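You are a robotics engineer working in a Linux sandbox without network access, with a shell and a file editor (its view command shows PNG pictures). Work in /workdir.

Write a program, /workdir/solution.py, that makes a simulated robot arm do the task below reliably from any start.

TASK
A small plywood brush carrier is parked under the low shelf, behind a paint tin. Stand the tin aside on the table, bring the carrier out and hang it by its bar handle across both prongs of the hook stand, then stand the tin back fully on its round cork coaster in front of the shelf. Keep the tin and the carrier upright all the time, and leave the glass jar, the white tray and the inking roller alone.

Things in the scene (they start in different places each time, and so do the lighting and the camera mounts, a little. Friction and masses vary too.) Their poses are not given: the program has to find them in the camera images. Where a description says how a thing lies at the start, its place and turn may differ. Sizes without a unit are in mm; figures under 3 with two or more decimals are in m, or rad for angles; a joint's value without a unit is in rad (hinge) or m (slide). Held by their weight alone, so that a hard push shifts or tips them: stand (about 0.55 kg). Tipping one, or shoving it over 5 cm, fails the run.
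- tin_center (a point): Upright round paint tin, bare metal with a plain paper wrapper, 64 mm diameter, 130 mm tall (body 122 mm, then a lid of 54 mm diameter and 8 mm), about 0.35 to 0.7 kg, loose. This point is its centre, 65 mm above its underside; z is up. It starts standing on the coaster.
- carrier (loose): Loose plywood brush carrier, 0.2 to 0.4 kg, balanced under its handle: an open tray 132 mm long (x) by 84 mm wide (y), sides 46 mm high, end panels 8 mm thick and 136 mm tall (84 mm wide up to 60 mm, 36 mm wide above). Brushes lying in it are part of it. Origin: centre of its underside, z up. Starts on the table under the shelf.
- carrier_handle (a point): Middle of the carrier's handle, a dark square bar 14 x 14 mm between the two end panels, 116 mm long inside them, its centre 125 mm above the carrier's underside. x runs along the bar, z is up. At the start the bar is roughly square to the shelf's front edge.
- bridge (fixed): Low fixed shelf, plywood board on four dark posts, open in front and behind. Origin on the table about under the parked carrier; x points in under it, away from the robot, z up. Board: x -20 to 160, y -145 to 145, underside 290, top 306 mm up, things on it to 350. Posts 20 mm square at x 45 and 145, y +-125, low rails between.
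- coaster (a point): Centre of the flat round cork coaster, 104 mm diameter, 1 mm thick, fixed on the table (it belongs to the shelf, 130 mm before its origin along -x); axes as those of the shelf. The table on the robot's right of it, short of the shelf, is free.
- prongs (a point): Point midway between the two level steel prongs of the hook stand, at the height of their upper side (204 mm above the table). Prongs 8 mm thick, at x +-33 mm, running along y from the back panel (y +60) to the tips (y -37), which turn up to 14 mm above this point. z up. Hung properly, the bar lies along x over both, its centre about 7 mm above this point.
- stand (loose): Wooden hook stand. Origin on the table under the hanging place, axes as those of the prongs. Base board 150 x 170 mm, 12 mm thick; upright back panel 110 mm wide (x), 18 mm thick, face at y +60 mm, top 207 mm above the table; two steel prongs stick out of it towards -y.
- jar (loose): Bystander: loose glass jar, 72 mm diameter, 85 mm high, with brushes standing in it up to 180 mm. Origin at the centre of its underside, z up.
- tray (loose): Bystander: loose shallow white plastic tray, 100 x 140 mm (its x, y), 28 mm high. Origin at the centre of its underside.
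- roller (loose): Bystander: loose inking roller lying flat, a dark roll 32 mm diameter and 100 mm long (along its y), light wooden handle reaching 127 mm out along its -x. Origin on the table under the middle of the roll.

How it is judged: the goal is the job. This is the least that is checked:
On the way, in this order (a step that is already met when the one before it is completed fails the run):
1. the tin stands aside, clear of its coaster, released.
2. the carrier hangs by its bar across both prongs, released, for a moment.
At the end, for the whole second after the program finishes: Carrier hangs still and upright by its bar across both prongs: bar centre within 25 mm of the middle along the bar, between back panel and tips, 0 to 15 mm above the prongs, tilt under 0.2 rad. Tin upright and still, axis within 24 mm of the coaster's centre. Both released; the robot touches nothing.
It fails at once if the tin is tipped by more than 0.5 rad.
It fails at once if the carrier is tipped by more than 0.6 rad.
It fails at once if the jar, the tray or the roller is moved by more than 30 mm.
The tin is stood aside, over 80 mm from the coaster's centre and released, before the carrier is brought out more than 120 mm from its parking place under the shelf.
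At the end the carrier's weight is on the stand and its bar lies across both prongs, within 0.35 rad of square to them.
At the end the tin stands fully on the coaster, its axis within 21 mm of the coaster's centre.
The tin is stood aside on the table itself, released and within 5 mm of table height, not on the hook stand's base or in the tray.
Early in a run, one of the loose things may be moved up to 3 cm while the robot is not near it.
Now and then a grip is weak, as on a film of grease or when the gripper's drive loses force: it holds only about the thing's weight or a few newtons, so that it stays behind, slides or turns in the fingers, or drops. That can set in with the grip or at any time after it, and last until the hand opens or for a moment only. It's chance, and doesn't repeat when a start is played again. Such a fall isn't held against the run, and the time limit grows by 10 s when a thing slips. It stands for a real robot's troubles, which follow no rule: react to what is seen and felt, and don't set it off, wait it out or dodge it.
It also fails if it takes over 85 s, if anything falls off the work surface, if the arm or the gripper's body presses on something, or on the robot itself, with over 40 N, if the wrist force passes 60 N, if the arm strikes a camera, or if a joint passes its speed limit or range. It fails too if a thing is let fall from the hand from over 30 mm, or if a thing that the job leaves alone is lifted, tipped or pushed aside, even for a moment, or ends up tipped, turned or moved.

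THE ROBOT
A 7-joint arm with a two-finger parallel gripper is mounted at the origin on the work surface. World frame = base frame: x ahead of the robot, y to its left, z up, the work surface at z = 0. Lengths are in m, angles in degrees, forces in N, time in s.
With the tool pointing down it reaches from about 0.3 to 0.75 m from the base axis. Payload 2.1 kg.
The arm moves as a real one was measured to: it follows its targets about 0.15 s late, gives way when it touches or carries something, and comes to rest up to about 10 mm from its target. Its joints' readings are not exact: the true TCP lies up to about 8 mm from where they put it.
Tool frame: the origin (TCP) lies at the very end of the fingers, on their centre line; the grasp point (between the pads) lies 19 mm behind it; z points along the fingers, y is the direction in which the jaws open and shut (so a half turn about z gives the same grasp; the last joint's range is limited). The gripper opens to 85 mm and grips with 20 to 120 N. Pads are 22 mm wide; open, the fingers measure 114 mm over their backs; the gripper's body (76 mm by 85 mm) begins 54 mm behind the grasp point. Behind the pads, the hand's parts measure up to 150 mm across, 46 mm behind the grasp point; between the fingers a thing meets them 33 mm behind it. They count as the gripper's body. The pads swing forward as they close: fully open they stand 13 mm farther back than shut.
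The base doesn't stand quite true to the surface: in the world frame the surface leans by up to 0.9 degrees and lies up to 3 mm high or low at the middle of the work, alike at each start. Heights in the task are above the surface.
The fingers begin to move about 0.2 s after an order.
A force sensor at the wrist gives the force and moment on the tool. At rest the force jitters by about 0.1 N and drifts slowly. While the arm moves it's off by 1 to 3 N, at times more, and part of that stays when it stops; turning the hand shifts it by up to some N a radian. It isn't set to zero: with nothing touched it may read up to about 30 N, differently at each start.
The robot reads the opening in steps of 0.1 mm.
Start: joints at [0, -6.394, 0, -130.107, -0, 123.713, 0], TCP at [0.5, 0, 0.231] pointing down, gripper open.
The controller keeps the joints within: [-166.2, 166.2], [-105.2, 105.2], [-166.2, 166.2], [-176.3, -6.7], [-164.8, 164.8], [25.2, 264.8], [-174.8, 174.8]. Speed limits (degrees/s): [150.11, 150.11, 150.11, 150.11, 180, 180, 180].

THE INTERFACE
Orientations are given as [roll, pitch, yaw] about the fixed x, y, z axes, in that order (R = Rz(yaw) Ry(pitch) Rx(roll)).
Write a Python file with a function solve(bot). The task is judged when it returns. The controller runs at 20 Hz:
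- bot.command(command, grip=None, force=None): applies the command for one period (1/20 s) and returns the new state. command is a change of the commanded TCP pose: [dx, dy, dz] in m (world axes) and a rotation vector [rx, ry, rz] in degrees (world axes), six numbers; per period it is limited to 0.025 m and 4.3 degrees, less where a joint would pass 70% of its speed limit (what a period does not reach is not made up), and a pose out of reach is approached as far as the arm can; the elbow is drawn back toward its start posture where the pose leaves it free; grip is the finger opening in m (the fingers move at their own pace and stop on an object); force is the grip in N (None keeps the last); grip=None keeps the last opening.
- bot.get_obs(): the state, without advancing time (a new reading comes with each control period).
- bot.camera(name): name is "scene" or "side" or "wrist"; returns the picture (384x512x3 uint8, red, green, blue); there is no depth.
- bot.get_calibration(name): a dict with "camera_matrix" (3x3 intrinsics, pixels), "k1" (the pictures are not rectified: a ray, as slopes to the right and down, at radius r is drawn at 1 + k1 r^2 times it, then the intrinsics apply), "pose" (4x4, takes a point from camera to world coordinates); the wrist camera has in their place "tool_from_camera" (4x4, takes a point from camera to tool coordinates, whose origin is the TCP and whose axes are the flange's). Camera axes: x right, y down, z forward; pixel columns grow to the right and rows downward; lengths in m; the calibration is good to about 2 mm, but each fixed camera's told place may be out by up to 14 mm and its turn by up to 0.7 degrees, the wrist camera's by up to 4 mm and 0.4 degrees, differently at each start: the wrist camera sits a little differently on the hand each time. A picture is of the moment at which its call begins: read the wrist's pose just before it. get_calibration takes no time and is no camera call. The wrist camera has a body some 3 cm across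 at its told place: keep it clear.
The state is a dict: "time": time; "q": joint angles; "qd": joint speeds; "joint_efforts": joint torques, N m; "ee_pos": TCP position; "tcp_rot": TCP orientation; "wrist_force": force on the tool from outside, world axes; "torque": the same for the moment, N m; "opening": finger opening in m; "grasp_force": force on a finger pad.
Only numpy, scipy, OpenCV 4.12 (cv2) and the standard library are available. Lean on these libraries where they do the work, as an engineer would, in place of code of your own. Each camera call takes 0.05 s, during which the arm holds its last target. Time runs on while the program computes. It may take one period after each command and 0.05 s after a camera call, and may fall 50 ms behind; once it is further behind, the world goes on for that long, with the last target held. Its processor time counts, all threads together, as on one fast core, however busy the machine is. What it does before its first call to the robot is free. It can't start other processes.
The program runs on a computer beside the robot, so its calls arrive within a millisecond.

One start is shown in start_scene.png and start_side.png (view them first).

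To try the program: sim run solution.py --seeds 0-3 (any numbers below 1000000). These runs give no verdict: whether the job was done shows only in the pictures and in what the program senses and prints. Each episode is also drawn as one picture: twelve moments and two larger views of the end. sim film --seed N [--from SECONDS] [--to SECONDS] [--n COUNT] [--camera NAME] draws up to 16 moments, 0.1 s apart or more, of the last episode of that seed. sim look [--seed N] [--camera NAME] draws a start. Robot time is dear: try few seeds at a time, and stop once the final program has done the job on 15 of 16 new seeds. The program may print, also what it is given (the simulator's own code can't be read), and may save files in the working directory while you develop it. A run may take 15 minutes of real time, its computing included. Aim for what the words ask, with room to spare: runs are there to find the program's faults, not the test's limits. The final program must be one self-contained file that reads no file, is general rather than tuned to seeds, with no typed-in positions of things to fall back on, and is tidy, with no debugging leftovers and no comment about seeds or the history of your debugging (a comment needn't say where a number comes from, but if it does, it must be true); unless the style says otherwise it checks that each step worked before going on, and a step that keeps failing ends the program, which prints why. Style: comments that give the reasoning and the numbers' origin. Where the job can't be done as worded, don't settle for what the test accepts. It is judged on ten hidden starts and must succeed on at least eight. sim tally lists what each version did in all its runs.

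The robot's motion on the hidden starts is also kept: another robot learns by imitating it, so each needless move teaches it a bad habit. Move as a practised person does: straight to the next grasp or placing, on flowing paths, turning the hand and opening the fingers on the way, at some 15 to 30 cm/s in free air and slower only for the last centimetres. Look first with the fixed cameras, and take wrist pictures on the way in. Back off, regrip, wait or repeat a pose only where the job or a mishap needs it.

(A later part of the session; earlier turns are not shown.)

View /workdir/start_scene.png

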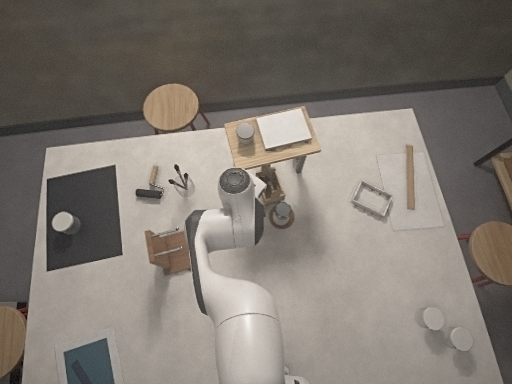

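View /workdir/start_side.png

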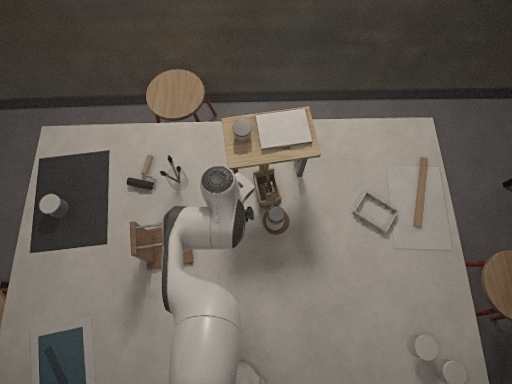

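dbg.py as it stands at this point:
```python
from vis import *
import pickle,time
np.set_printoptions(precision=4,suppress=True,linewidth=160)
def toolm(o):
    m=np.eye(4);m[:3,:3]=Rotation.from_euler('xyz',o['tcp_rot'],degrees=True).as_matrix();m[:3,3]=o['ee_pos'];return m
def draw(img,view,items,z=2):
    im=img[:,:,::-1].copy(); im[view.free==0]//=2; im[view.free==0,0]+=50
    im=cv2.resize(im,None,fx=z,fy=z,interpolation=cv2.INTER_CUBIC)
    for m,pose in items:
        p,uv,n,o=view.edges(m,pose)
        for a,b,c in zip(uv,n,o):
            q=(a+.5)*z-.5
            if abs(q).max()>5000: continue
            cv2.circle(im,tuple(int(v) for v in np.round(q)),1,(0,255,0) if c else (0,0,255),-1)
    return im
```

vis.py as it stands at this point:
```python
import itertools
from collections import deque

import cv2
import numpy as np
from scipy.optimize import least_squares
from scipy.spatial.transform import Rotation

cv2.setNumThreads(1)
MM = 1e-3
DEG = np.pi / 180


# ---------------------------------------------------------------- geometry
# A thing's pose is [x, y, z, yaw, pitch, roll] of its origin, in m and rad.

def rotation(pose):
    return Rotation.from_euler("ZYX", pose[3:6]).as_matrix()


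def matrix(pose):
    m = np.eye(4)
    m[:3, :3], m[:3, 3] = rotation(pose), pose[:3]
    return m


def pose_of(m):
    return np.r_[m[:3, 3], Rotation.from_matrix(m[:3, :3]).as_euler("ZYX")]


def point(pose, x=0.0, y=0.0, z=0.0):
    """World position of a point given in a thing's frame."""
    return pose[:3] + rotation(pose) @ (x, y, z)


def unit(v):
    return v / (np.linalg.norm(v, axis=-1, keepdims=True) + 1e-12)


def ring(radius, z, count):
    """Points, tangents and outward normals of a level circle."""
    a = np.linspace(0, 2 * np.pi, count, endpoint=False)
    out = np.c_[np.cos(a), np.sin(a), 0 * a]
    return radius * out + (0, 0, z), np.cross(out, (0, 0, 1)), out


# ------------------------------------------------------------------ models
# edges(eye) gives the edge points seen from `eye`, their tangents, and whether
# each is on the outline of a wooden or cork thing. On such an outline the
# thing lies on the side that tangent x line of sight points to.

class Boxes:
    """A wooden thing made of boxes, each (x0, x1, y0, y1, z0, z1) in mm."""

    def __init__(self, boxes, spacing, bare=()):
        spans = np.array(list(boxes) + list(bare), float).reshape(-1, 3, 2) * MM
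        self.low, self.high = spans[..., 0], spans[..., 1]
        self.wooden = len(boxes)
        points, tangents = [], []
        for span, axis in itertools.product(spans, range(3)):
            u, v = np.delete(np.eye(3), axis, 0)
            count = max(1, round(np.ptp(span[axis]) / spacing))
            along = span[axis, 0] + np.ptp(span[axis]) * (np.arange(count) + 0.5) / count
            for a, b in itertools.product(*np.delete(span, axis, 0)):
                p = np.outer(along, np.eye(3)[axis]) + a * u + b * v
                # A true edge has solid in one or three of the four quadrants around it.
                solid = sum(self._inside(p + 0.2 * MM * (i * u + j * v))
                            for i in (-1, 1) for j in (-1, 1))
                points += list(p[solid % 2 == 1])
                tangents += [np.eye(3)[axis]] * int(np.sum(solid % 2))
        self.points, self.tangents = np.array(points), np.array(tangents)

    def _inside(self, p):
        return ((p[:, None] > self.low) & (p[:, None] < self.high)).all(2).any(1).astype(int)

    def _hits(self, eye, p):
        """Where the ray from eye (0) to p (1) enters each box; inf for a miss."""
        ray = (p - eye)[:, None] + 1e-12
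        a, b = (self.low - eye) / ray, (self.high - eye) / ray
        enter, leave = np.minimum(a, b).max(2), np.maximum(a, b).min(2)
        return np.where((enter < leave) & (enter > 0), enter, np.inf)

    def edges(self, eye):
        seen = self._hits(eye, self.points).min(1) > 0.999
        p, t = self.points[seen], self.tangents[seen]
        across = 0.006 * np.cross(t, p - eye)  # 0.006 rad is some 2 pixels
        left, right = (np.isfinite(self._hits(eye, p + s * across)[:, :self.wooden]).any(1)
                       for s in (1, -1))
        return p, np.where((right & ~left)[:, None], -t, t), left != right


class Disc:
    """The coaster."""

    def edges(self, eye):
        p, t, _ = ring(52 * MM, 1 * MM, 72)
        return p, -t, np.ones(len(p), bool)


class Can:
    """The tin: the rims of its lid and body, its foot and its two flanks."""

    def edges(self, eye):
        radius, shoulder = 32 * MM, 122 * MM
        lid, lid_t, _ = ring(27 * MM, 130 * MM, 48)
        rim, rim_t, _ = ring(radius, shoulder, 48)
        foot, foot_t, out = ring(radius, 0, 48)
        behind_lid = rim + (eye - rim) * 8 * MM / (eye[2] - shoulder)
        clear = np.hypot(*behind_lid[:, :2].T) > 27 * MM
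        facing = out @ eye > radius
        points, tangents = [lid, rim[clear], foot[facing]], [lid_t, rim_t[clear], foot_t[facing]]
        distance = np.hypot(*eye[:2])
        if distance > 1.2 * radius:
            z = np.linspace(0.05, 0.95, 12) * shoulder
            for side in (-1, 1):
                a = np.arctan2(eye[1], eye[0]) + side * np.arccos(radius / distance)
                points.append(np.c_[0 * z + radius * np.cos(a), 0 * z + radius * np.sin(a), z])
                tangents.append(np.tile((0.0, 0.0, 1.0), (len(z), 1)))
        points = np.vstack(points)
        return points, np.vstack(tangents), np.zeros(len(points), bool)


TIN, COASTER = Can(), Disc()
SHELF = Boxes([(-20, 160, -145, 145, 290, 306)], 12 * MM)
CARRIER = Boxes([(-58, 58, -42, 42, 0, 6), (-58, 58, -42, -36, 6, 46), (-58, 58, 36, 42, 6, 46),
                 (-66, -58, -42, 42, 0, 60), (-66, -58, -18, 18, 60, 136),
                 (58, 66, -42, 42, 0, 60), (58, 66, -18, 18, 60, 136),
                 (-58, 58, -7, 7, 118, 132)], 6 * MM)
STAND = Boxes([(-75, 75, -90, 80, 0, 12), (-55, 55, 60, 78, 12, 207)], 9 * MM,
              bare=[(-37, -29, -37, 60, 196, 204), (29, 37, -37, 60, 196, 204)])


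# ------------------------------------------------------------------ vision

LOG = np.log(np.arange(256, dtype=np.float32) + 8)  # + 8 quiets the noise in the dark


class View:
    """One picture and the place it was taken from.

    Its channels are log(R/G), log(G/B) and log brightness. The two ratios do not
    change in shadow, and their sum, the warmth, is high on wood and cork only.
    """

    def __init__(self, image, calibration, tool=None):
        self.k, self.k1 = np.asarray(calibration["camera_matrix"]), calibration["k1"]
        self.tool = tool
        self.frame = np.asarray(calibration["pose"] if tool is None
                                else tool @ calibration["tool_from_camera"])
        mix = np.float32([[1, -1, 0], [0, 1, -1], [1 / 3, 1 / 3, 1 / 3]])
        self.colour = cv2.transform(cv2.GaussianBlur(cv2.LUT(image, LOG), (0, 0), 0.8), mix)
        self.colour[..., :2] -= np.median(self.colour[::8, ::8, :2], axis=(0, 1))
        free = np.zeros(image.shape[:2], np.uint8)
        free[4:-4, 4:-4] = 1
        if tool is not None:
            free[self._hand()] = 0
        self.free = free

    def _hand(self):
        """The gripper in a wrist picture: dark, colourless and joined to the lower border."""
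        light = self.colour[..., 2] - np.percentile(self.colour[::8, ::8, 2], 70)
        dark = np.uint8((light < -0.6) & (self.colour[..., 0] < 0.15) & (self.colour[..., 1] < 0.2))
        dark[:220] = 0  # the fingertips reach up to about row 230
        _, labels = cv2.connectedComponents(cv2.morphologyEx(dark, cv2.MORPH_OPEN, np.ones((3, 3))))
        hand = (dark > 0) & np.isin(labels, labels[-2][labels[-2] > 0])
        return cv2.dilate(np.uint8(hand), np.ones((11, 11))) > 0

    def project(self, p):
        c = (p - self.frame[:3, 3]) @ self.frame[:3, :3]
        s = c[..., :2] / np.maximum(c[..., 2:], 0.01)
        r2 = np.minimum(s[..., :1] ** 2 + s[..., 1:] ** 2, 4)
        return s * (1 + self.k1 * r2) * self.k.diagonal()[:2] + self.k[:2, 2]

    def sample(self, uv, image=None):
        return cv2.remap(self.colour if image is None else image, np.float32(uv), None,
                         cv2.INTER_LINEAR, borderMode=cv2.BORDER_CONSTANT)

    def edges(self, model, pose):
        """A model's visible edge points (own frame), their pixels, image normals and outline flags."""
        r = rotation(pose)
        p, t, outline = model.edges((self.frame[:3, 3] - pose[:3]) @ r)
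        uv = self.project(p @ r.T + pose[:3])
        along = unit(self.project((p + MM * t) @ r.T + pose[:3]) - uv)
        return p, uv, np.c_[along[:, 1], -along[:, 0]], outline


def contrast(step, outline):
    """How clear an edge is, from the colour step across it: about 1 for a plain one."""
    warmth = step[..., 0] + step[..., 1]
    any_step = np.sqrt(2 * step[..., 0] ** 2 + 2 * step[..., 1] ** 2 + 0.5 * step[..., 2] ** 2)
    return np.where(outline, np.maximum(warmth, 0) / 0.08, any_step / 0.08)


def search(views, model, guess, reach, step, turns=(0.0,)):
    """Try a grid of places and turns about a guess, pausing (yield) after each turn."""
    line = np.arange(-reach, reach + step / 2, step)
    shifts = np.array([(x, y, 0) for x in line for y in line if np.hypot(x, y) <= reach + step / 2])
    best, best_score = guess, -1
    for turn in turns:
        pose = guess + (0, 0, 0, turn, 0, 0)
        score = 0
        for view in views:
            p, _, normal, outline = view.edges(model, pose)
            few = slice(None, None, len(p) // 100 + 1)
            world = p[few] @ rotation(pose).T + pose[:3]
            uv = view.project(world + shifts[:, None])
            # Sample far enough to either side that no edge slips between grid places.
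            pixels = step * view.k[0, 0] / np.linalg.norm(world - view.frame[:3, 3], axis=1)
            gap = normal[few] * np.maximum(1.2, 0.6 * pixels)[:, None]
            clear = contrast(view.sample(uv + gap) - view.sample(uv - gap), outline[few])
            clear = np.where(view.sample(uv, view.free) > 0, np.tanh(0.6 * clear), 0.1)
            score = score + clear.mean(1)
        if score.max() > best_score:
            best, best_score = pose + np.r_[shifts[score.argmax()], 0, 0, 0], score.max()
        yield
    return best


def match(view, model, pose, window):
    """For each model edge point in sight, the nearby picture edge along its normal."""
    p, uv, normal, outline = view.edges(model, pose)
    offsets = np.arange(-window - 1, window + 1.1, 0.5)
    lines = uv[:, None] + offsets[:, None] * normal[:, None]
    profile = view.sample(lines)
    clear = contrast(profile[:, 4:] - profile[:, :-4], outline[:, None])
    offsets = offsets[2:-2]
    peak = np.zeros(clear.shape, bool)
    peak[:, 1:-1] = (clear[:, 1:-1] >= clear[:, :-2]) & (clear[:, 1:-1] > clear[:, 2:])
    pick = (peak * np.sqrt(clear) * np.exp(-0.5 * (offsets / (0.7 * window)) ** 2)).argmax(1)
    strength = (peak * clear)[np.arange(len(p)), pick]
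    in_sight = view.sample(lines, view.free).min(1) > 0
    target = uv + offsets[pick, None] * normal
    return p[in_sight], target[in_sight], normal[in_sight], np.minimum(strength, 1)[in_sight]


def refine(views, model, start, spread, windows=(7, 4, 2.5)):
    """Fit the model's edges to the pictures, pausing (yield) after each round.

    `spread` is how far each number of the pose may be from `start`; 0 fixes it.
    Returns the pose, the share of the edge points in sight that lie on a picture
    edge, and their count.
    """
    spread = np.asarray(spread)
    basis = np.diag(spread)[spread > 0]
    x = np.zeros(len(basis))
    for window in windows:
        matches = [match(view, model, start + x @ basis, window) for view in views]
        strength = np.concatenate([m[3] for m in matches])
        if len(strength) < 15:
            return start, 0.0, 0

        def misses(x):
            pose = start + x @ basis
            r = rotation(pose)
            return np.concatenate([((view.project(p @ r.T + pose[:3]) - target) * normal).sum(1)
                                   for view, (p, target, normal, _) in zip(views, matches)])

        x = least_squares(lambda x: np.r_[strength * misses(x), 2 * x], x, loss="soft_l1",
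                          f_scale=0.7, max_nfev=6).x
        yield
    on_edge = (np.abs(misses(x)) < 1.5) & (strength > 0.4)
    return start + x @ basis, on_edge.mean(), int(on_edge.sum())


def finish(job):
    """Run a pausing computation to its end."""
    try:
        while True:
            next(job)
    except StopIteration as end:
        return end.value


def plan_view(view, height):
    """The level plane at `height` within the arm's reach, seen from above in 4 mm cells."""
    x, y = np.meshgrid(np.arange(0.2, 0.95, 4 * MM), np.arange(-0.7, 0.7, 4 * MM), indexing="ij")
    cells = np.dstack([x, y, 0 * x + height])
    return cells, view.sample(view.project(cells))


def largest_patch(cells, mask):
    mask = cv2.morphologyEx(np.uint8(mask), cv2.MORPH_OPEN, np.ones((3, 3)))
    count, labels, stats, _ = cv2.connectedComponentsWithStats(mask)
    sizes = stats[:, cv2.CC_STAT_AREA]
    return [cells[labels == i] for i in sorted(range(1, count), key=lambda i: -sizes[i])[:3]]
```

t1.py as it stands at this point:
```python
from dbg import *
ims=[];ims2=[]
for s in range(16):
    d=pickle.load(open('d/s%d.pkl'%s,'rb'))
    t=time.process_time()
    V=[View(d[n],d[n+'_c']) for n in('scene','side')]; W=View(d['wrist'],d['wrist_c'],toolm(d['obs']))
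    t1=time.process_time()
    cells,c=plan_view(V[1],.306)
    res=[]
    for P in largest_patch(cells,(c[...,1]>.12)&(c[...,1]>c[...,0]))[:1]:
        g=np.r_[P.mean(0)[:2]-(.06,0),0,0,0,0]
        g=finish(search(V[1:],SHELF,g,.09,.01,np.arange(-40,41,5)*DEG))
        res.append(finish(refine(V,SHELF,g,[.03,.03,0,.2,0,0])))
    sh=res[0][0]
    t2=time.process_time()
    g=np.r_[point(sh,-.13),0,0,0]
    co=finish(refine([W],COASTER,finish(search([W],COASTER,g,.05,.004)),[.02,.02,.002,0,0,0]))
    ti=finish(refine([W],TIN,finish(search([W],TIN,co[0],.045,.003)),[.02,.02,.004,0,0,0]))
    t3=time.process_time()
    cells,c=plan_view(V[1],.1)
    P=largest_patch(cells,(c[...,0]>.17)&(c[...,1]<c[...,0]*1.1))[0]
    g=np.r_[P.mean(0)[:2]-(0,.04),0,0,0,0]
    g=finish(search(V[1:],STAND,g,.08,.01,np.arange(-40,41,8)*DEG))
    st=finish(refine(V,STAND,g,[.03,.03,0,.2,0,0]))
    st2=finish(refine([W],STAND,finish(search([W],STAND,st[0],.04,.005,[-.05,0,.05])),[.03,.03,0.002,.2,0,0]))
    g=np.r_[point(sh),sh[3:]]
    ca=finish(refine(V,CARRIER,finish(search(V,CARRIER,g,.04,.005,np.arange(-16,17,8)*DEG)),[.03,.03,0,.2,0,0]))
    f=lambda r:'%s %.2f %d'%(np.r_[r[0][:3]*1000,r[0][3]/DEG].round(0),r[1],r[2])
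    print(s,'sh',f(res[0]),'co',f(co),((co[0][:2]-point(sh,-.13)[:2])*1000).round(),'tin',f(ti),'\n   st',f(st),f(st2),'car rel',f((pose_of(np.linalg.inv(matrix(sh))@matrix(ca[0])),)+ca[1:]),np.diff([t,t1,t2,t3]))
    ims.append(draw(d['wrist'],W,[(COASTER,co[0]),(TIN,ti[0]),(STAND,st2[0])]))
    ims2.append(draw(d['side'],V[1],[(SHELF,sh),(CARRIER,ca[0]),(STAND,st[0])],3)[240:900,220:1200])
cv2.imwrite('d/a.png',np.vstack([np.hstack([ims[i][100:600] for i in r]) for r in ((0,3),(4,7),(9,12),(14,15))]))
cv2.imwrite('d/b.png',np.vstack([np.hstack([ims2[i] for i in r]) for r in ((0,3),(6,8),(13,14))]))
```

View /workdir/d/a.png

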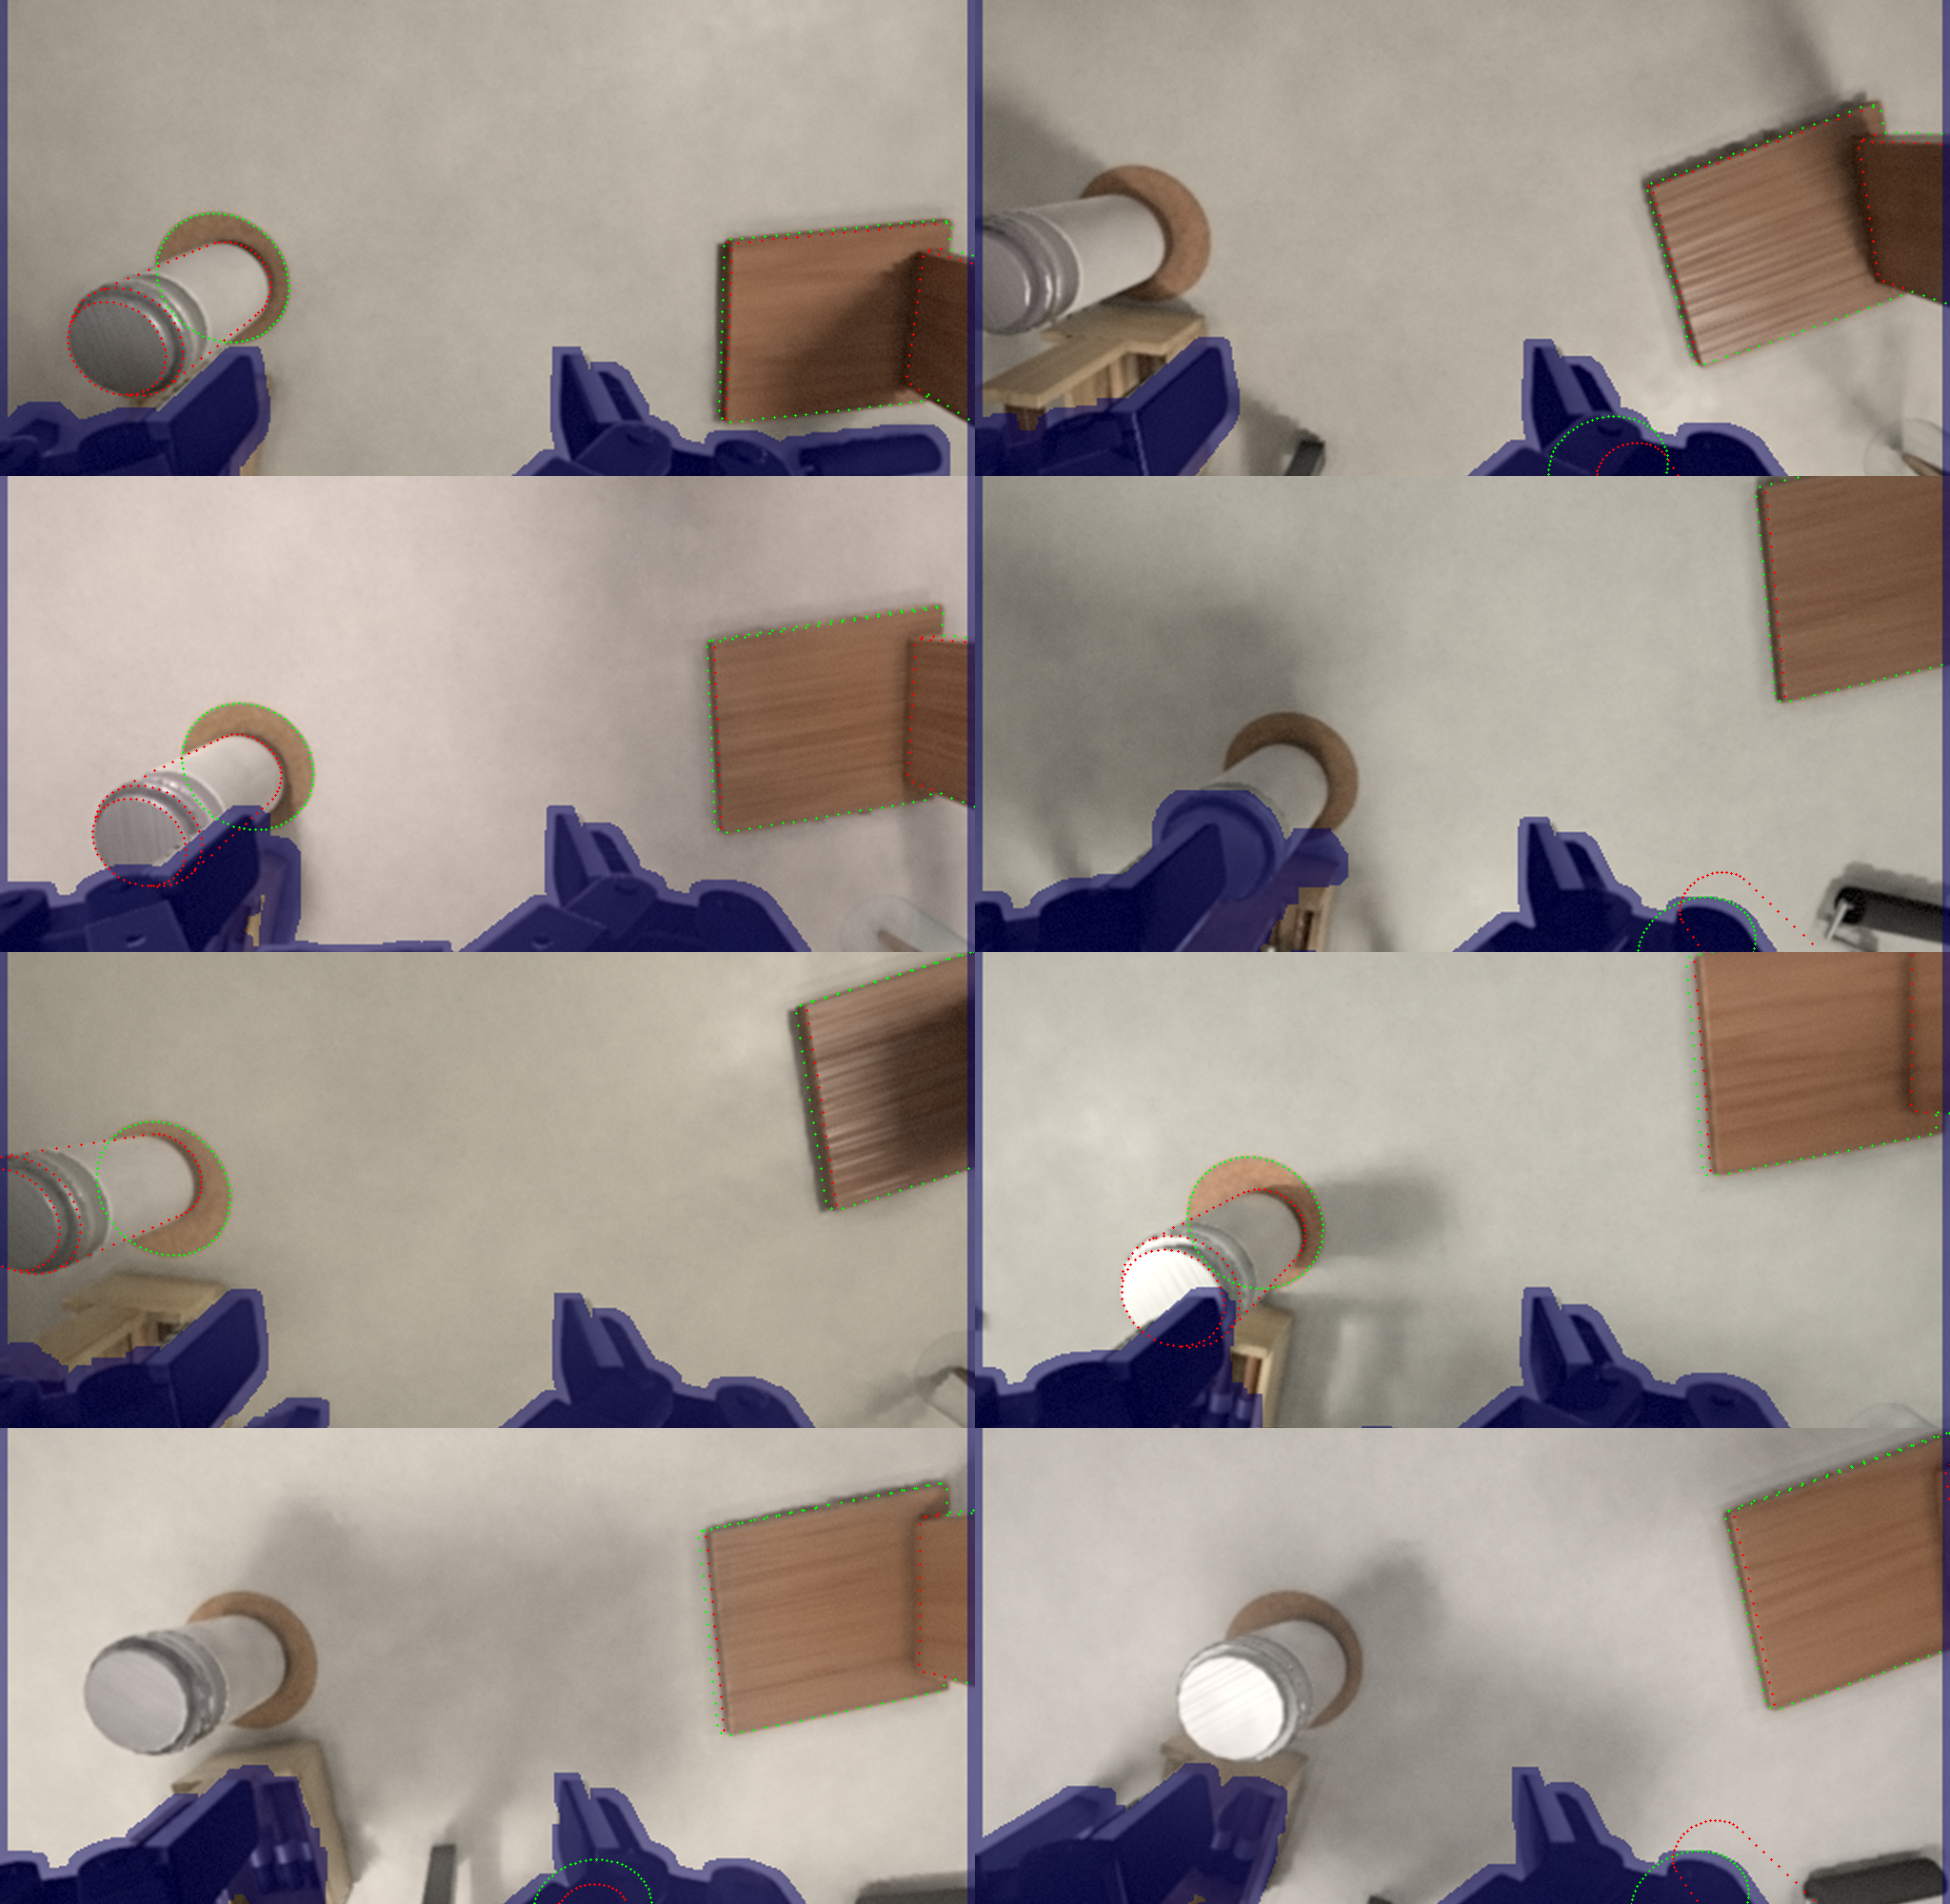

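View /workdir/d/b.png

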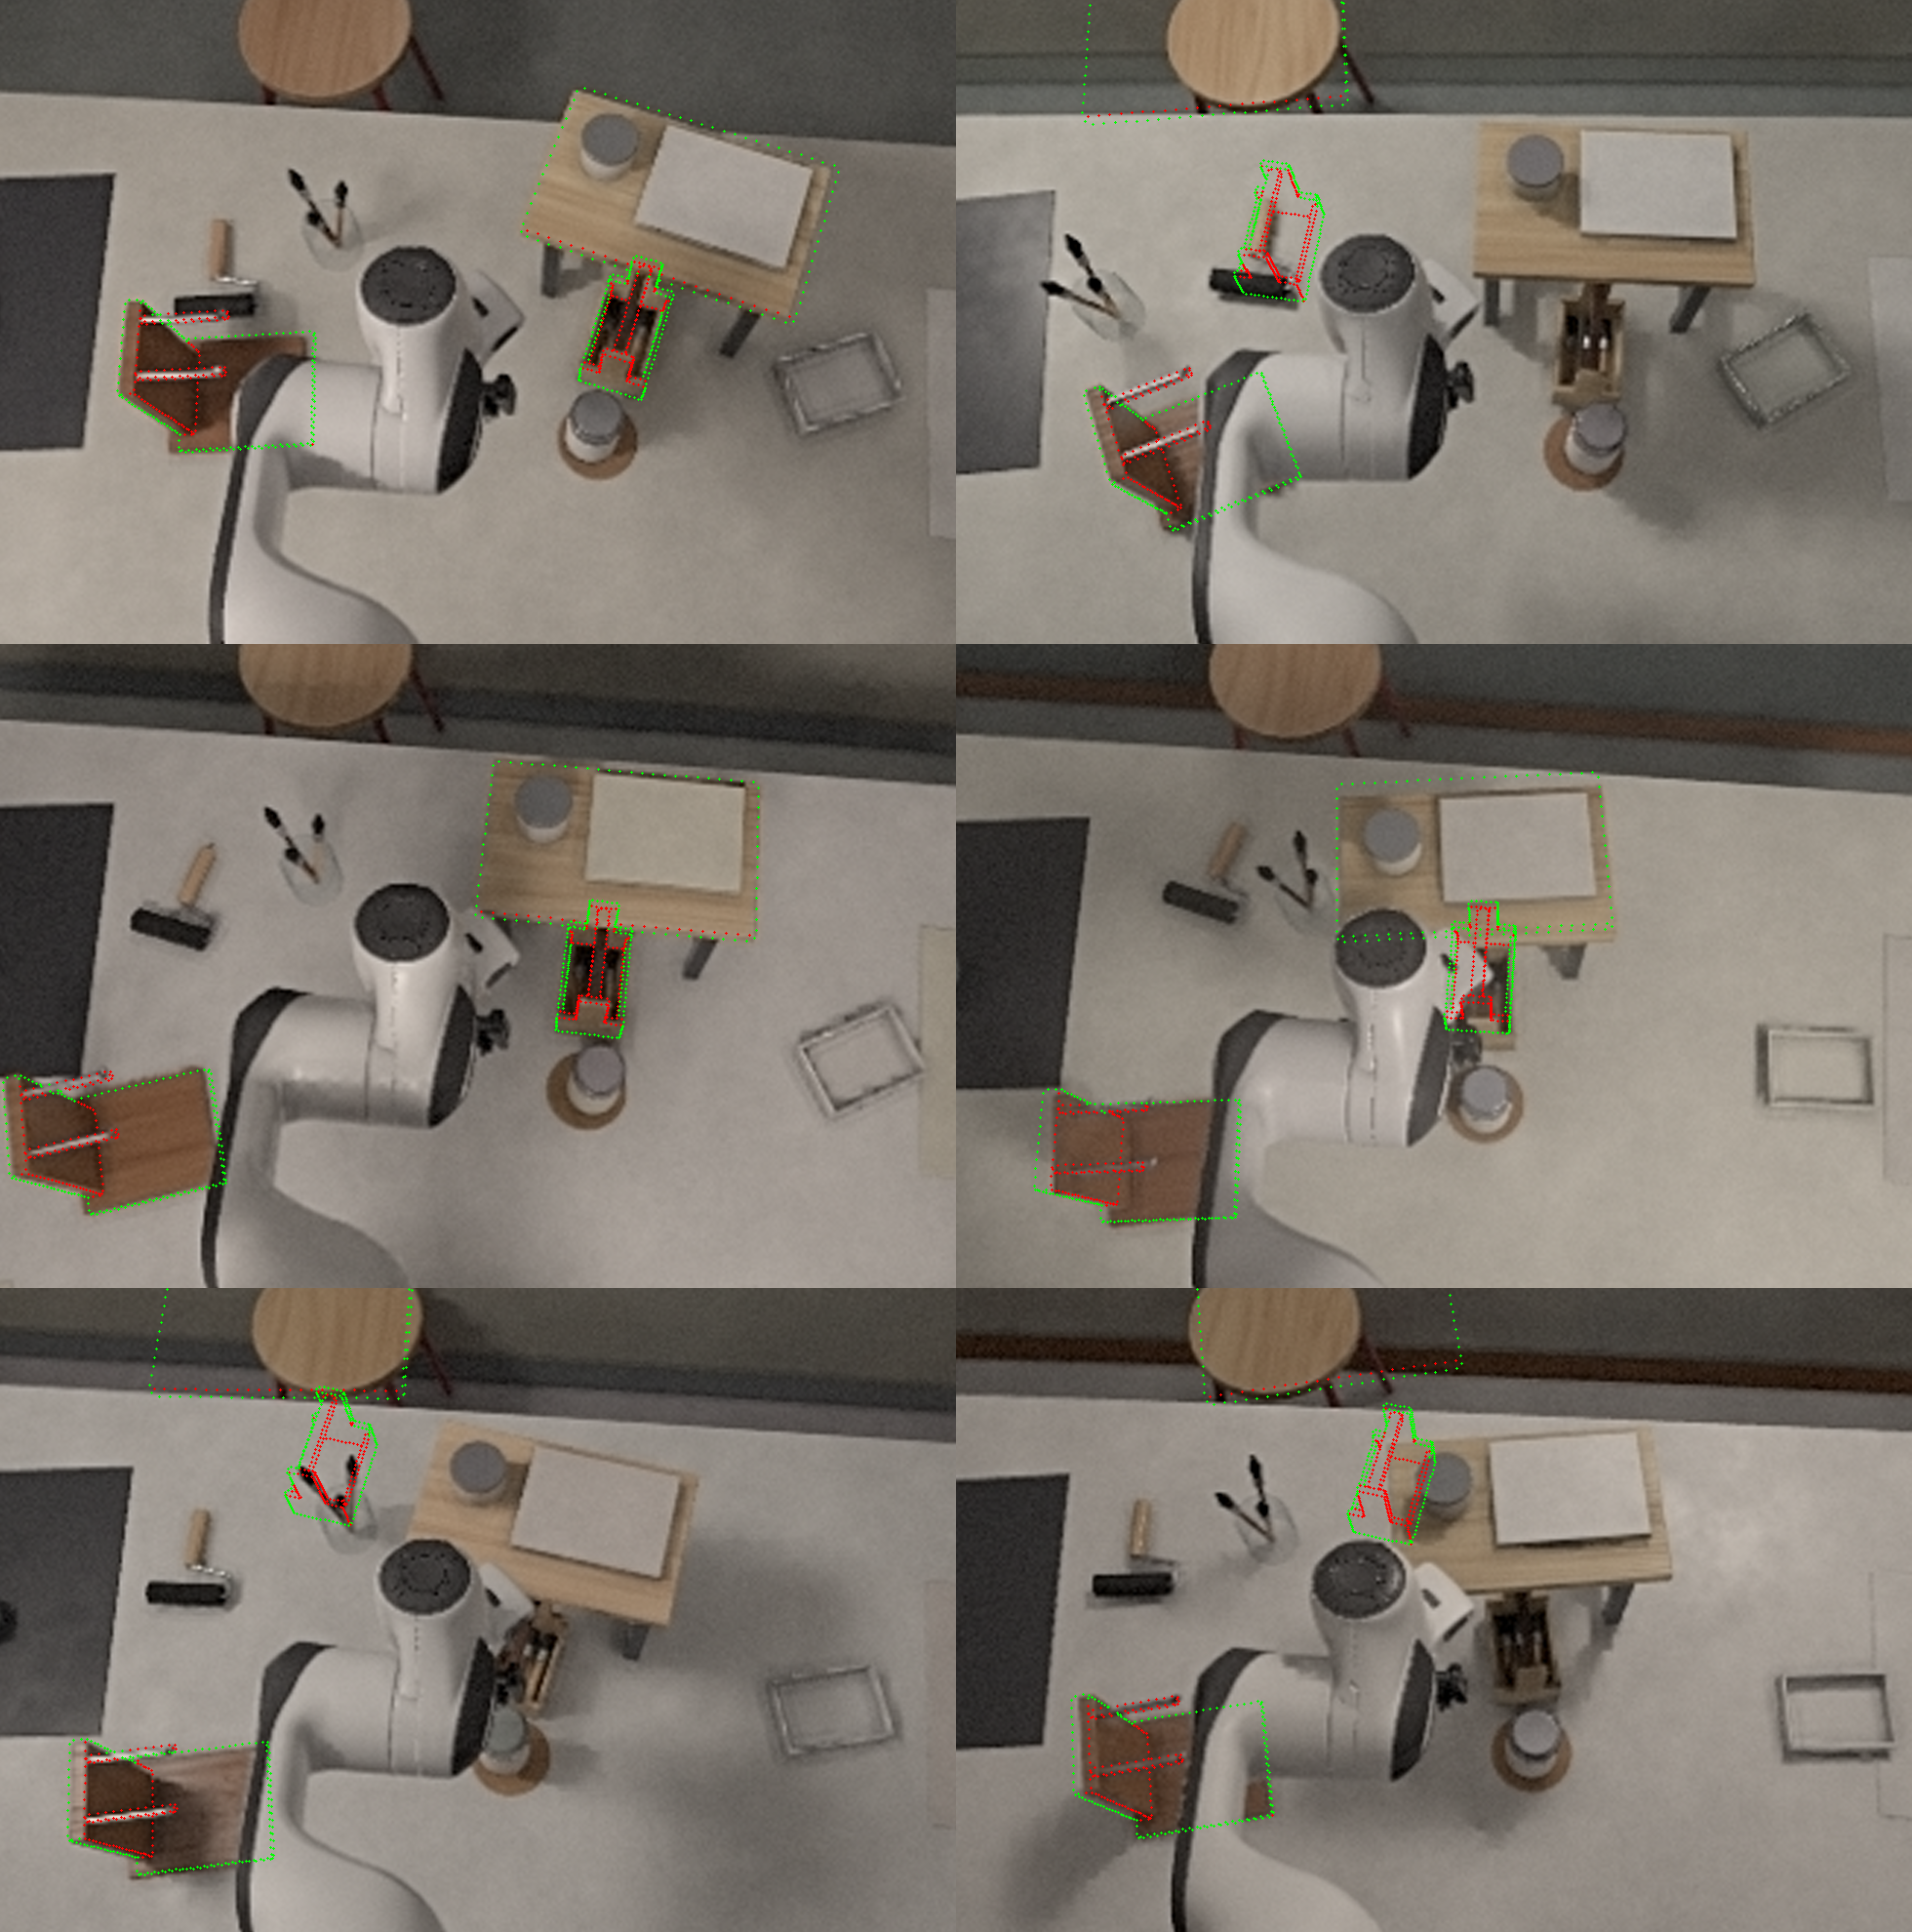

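```bash
cd /workdir; python3 - <<'E'
import re
s=open('vis.py').read()
s=s.replace("(-75, 75, -90, 80, 0, 12)","(-75, 75, -85, 85, 0, 12)")
a=s.index("def finish(job)"); s=s[:a]
s=s.replace(", pausing (yield) after each turn","").replace(", pausing (yield) after each round","").replace("        yield\n","")
a=s.index("    def _hand(self)"); b=s.index("    def project(")
s=s[:a]+'''    def hide(self, corners):
        """Leave out the part of the picture that a convex body covers."""
        hull = cv2.convexHull(np.int32(self.project(corners)))
        cv2.fillConvexPoly(self.free, hull, 0)
        cv2.polylines(self.free, [hull], True, 0, 9)

'''+s[b:]
s=s.replace('''        free = np.zeros(image.shape[:2], np.uint8)
        free[4:-4, 4:-4] = 1
        if tool is not None:
            free[self._hand()] = 0
        self.free = free
''','''        self.free = np.zeros(image.shape[:2], np.uint8)
        self.free[4:-4, 4:-4] = 1
        if tool is not None:
            for part in hand_parts(opening):
                self.hide(part @ tool[:3, :3].T + tool[:3, 3])
''').replace("calibration, tool=None):","calibration, tool=None, opening=None):")
s=s.replace('''# ------------------------------------------------------------------ vision
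''','''def corners(x, y, z):
    return np.array(list(itertools.product(x, y, z)), float)


def hand_parts(opening):
    """Convex bodies (tool frame) that cover the gripper in the wrist picture."""
    half = opening / 2 / MM
    back = 13 * (half / 42.5) ** 2  # the pads stand 13 mm farther back when open
    parts = [corners((-20, 20), (-75, 75), (-74, -85))]
    for side in (-1, 1):
        knuckle = corners((-19, 19), (side * (half + 4), side * (half + 26)), [-44 - back])
        parts.append(corners((-11, 11), (side * half, side * (half + 15)), (-back, -44 - back)))
        parts.append(np.vstack([knuckle, corners((-19, 19), (side * 8, side * 75), [-80])]))
    return [part * MM for part in parts]


# ------------------------------------------------------------------ vision
''')
s+='''def patches(view, height, test):
    """Middles of the largest patches whose colour passes `test`, taken to lie at `height`."""
    x, y = np.meshgrid(np.arange(0.2, 0.9, 4 * MM), np.arange(-0.7, 0.7, 4 * MM), indexing="ij")
    cells = np.dstack([x, y, 0 * x + height])
    colour = view.sample(view.project(cells))
    mask = np.uint8(test(colour[..., 0], colour[..., 1]))
    count, labels, stats, _ = cv2.connectedComponentsWithStats(
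        cv2.morphologyEx(mask, cv2.MORPH_OPEN, np.ones((3, 3))))
    largest = sorted(range(1, count), key=lambda i: -stats[i, cv2.CC_STAT_AREA])[:3]
    return [cells[labels == i].mean(0) for i in largest]


def survey(views, model, middle, test):
    """Find the shelf or the stand anywhere within reach in the fixed pictures."""
    poses = []
    for view in views:  # one by one, as each camera's mount has an error of its own
        fits = []
        for patch in patches(view, middle[2], test):
            guess = search([view], model, np.r_[patch - middle, 0, 0, 0], 0.07, 0.012,
                           np.arange(-42, 43, 7) * DEG)
            fits.append(refine([view], model, guess, (0.03, 0.03, 0, 0.2, 0, 0)))
        poses += sorted(fits, key=lambda fit: -fit[1])[:1]
    return poses
'''
open('vis.py','w').write(s)
E
cat > t1.py <<'E'
from dbg import *
ims=[];ims2=[]
for s in range(16):
    d=pickle.load(open('d/s%d.pkl'%s,'rb'))
    V=[View(d[n],d[n+'_c']) for n in('scene','side')]; W=View(d['wrist'],d['wrist_c'],toolm(d['obs']),.085)
    t=time.process_time()
    sh=survey(V,SHELF,np.array([.06,0,.306]),lambda r,y:(y>.1)&(y>r))
    t1=time.process_time()
    st=survey(V,STAND,np.array([0,.04,.1]),lambda r,y:(r>.15)&(y<1.1*r))
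    t2=time.process_time()
    f=lambda r:'%s %.2f %d'%(np.r_[r[0][:3]*1000,r[0][3]/DEG].round(0),r[1],r[2])
    S=np.mean([x[0] for x in sh],0)
    g=np.r_[point(S,-.13),0,0,0]
    co=refine([W],COASTER,search([W],COASTER,g,.05,.004),[.02,.02,.002,0,0,0])
    ti=refine([W],TIN,search([W],TIN,co[0],.045,.003),[.02,.02,.004,0,0,0])
    st2=refine([W],STAND,search([W],STAND,st[0][0],.04,.005,[-.05,0,.05]),[.03,.03,0.002,.2,0,0])
    ca=[pose_of(np.linalg.inv(matrix(x[0]))@matrix(refine([v],CARRIER,search([v],CARRIER,x[0],.04,.005,np.arange(-16,17,8)*DEG),[.03,.03,0,.2,0,0])[0])) for v,x in zip(V,sh)]
    print(s,*map(f,sh),'|',*map(f,st),f(st2),'\n      co',f(co),((co[0]-g)[:2]*1000).round(),'tin',f(ti),'car',*[f((c,0,0))[:-7] for c in ca],np.diff([t,t1,t2]))
    ims.append(draw(d['wrist'],W,[(COASTER,co[0]),(TIN,ti[0]),(STAND,st2[0])]))
cv2.imwrite('d/a.png',np.vstack([np.hstack([ims[i][200:] for i in r]) for r in ((0,3),(7,14))]))
E
python3 t1.py
```

View /workdir/d/a.png

```text
0 [ 649. -214.   -0.  -17.] 0.78 81 [ 647. -205.   -0.  -16.] 0.87 90 | [558. 297.  -0.   6.] 0.73 203 [554. 297.  -0.   7.] 0.65 182 [577. 300.   1.   5.] 0.82 88 
      co [ 543. -179.    1.    0.] 0.79 45 [20. -6.] tin [ 546. -178.   -5.    0.] 0.85 70 car [-0. 18.  0.  1.] [ 1. 16.  0.  3.] [0.1162 0.1791]
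1 [667. -37.  -0.   1.] 0.74 77 [659. -46.  -0.   1.] 0.82 85 | [472. 315.  -0.  12.] 0.70 194 [466. 304.  -0.  12.] 0.63 175 [478. 315.   5.  11.] 0.94 92 
      co [540. -53.   2.   0.] 0.72 52 [ 7. -8.] tin [538. -63.   1.   0.] 0.79 99 car [-6. -0.  0.  1.] [-6. -2.  0.  1.] [0.1144 0.091 ]
2 [ 637. -181.    0.  -14.] 0.87 90 [ 662. -181.    0.  -13.] 0.88 91 | [479. 367.  -0.  15.] 0.82 228 [501. 366.  -0.  15.] 0.80 222 [499. 356.   5.  15.] 0.92 70 
      co [ 528. -168.    0.    0.] 0.70 45 [  4. -18.] tin [ 524. -171.   -6.    0.] 0.86 93 car [ 1. 13.  0. -3.] [ 2. 11.  0. -2.] [0.1118 0.1727]
3 [ 633. -211.   -0.   -2.] 0.97 117 [ 637. -216.   -0.   -2.] 0.93 97 | [501. 266.   0.  23.] 0.71 198 [508. 263.   0.  23.] 0.64 178 [510. 264.   5.  21.] 0.79 103 
      co [ 507. -216.    3.    0.] 0.74 53 [ 2. -8.] tin [ 507. -223.    6.    0.] 0.80 75 car [-6. -1.  0. -5.] [-6. -3.  0. -5.] [0.1104 0.1718]
4 [ 670. -181.    0.  -14.] 0.69 72 [ 668. -184.    0.  -14.] 0.85 88 | [497. 286.  -0.  10.] 0.70 194 [500. 279.  -0.  12.] 0.62 171 [515. 283.   1.   9.] 0.80 100 
      co [ 554. -161.   -0.    0.] 0.86 50 [11. -9.] tin [ 561. -171.   -9.    0.] 0.85 60 car [-2. -4.  0. -2.] [-0. -1.  0. -0.] [0.1101 0.0628]
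5 [ 631. -133.   -0.   -7.] 0.87 90 [ 630. -130.    0.   -8.] 0.78 81 | [450. 293.  -0.  21.] 0.72 199 [450. 300.  -0.  20.] 0.71 197 [458. 301.   1.  19.] 0.91 103 
      co [ 505. -116.    0.    0.] 0.67 48 [ 3. -2.] tin [ 496. -105.    2.    0.] 0.85 111 car [-8. -1.  0. -4.] [-7.  2.  0. -3.] [0.1122 0.1744]
6 [ 650. -162.   -0.   -1.] 0.87 90 [ 646. -164.   -0.   -2.] 0.83 86 | [409. 398.  -0.  18.] 0.85 237 [414. 399.  -0.  19.] 0.81 224 [414. 392.   4.  18.] 0.92 54 
      co [ 519. -172.    3.    0.] 0.75 54 [  1. -12.] tin [ 520. -187.   -1.    0.] 0.76 97 car [11.  7.  0. -2.] [13.  7.  0. -2.] [0.1134 0.1454]
7 [819. 250.   0.   1.] 0.44 53 [ 679. -125.   -0.  -14.] 0.85 88 | [387. 329.  -0.  13.] 0.77 213 [392. 333.  -0.  15.] 0.63 175 [404. 328.   5.  14.] 0.92 58 
      co [654. 116.   0.   0.] 0.00 0 [34. 38.] tin [612. 107.   0.   0.] 0.00 0 car [ 12. -10.   0.  19.] [-5. 14.  0.  5.] [0.1129 0.1681]
8 [641. -66.  -0.   7.] 0.79 82 [623. -73.   0.   7.] 0.65 68 | [410. 309.  -0.  10.] 0.75 202 [391. 299.  -0.  11.] 0.61 164 [407. 319.   5.  11.] 0.75 49 
      co [507. -78.   1.   0.] 0.68 49 [5. 6.] tin [498. -80.   3.   0.] 0.85 119 car [-11. -14.   0. -17.] [-27.  -2.   0. -19.] [0.1061 0.1674]
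9 [ 625. -232.    0.   -8.] 0.85 88 [ 622. -223.   -0.   -8.] 0.80 83 | [410. 351.  -0.  18.] 0.86 240 [407. 349.  -0.  19.] 0.71 196 [424. 344.   7.  18.] 1.00 74 
      co [ 510. -220.    3.    0.] 0.71 51 [ 15. -11.] tin [ 499. -219.    5.    0.] 0.72 71 car [ 7. 16.  0.  1.] [ 7. 16.  0.  1.] [0.11   0.1739]
10 [ 651. -229.   -0.  -20.] 0.80 83 [ 648. -218.   -0.  -22.] 0.74 77 | [466. 316.  -0.  21.] 0.78 216 [454. 322.  -0.  22.] 0.65 179 [469. 301.   2.  21.] 0.95 108 
      co [ 536. -201.    0.    0.] 0.71 42 [  9. -24.] tin [ 539. -201.   -8.    0.] 0.76 74 car [ 4. -6.  0.  3.] [-4. -8.  0.  6.] [0.114  0.0901]
11 [ 599. -197.    0.  -15.] 0.97 101 [ 624. -195.   -0.  -15.] 0.78 81 | [448. 311.  -0.  19.] 0.87 239 [467. 324.  -0.  18.] 0.63 174 [473. 321.   6.  18.] 0.99 85 
      co [ 495. -162.   -0.    0.] 0.74 53 [ 8. -1.] tin [ 501. -168.   -5.    0.] 0.84 109 car [-5. 14.  0. -3.] [-7. 15.  0. -1.] [0.1125 0.145 ]
12 [ 663. -150.   -0.  -11.] 0.92 96 [ 659. -138.    0.  -10.] 0.82 85 | [402. 273.  -0.  11.] 0.71 190 [389. 286.  -0.  12.] 0.67 179 [405. 283.   3.  11.] 0.92 84 
      co [ 537. -131.    4.    0.] 0.76 51 [  3. -11.] tin [ 542. -128.    2.    0.] 0.76 61 car [-1. -7.  0. -4.] [-5. -7.  0. -2.] [0.1149 0.1742]
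13 [614. -75.  -0. -11.] 0.73 76 [608. -75.  -0. -11.] 0.66 69 | [385. 343.  -0.  10.] 0.91 244 [378. 343.  -0.  11.] 0.79 216 [396. 348.   6.  11.] 0.91 53 
      co [495. -53.   1.   0.] 0.64 46 [12. -2.] tin [500. -44.   3.   0.] 0.88 122 car [-39. -11.   0. -12.] [-17.  14.   0.  -8.] [0.1101 0.1686]
14 [ 624. -119.    0.    7.] 0.74 77 [ 629. -134.   -0.    7.] 0.73 76 | [454. 291.  -0.  12.] 0.63 175 [459. 272.  -0.  13.] 0.67 187 [468. 277.   7.  12.] 0.77 94 
      co [ 507. -154.    2.    0.] 0.71 51 [ 10. -12.] tin [ 503. -154.    2.    0.] 0.84 109 car [-15.   2.   0.  16.] [4. 3. 0. 1.] [0.112  0.1164]
15 [ 615. -139.   -0.  -21.] 0.94 98 [ 611. -131.   -0.  -20.] 0.90 94 | [428. 317.  -0.  20.] 0.66 183 [423. 325.  -0.  20.] 0.60 165 [440. 315.   5.  20.] 0.82 72 
      co [ 507. -100.    2.    0.] 0.67 48 [ 15. -11.] tin [507. -94.  -2.   0.] 0.90 112 car [-2. -6.  0.  1.] [ 9. -6.  0. -1.] [0.1129 0.1675]
```

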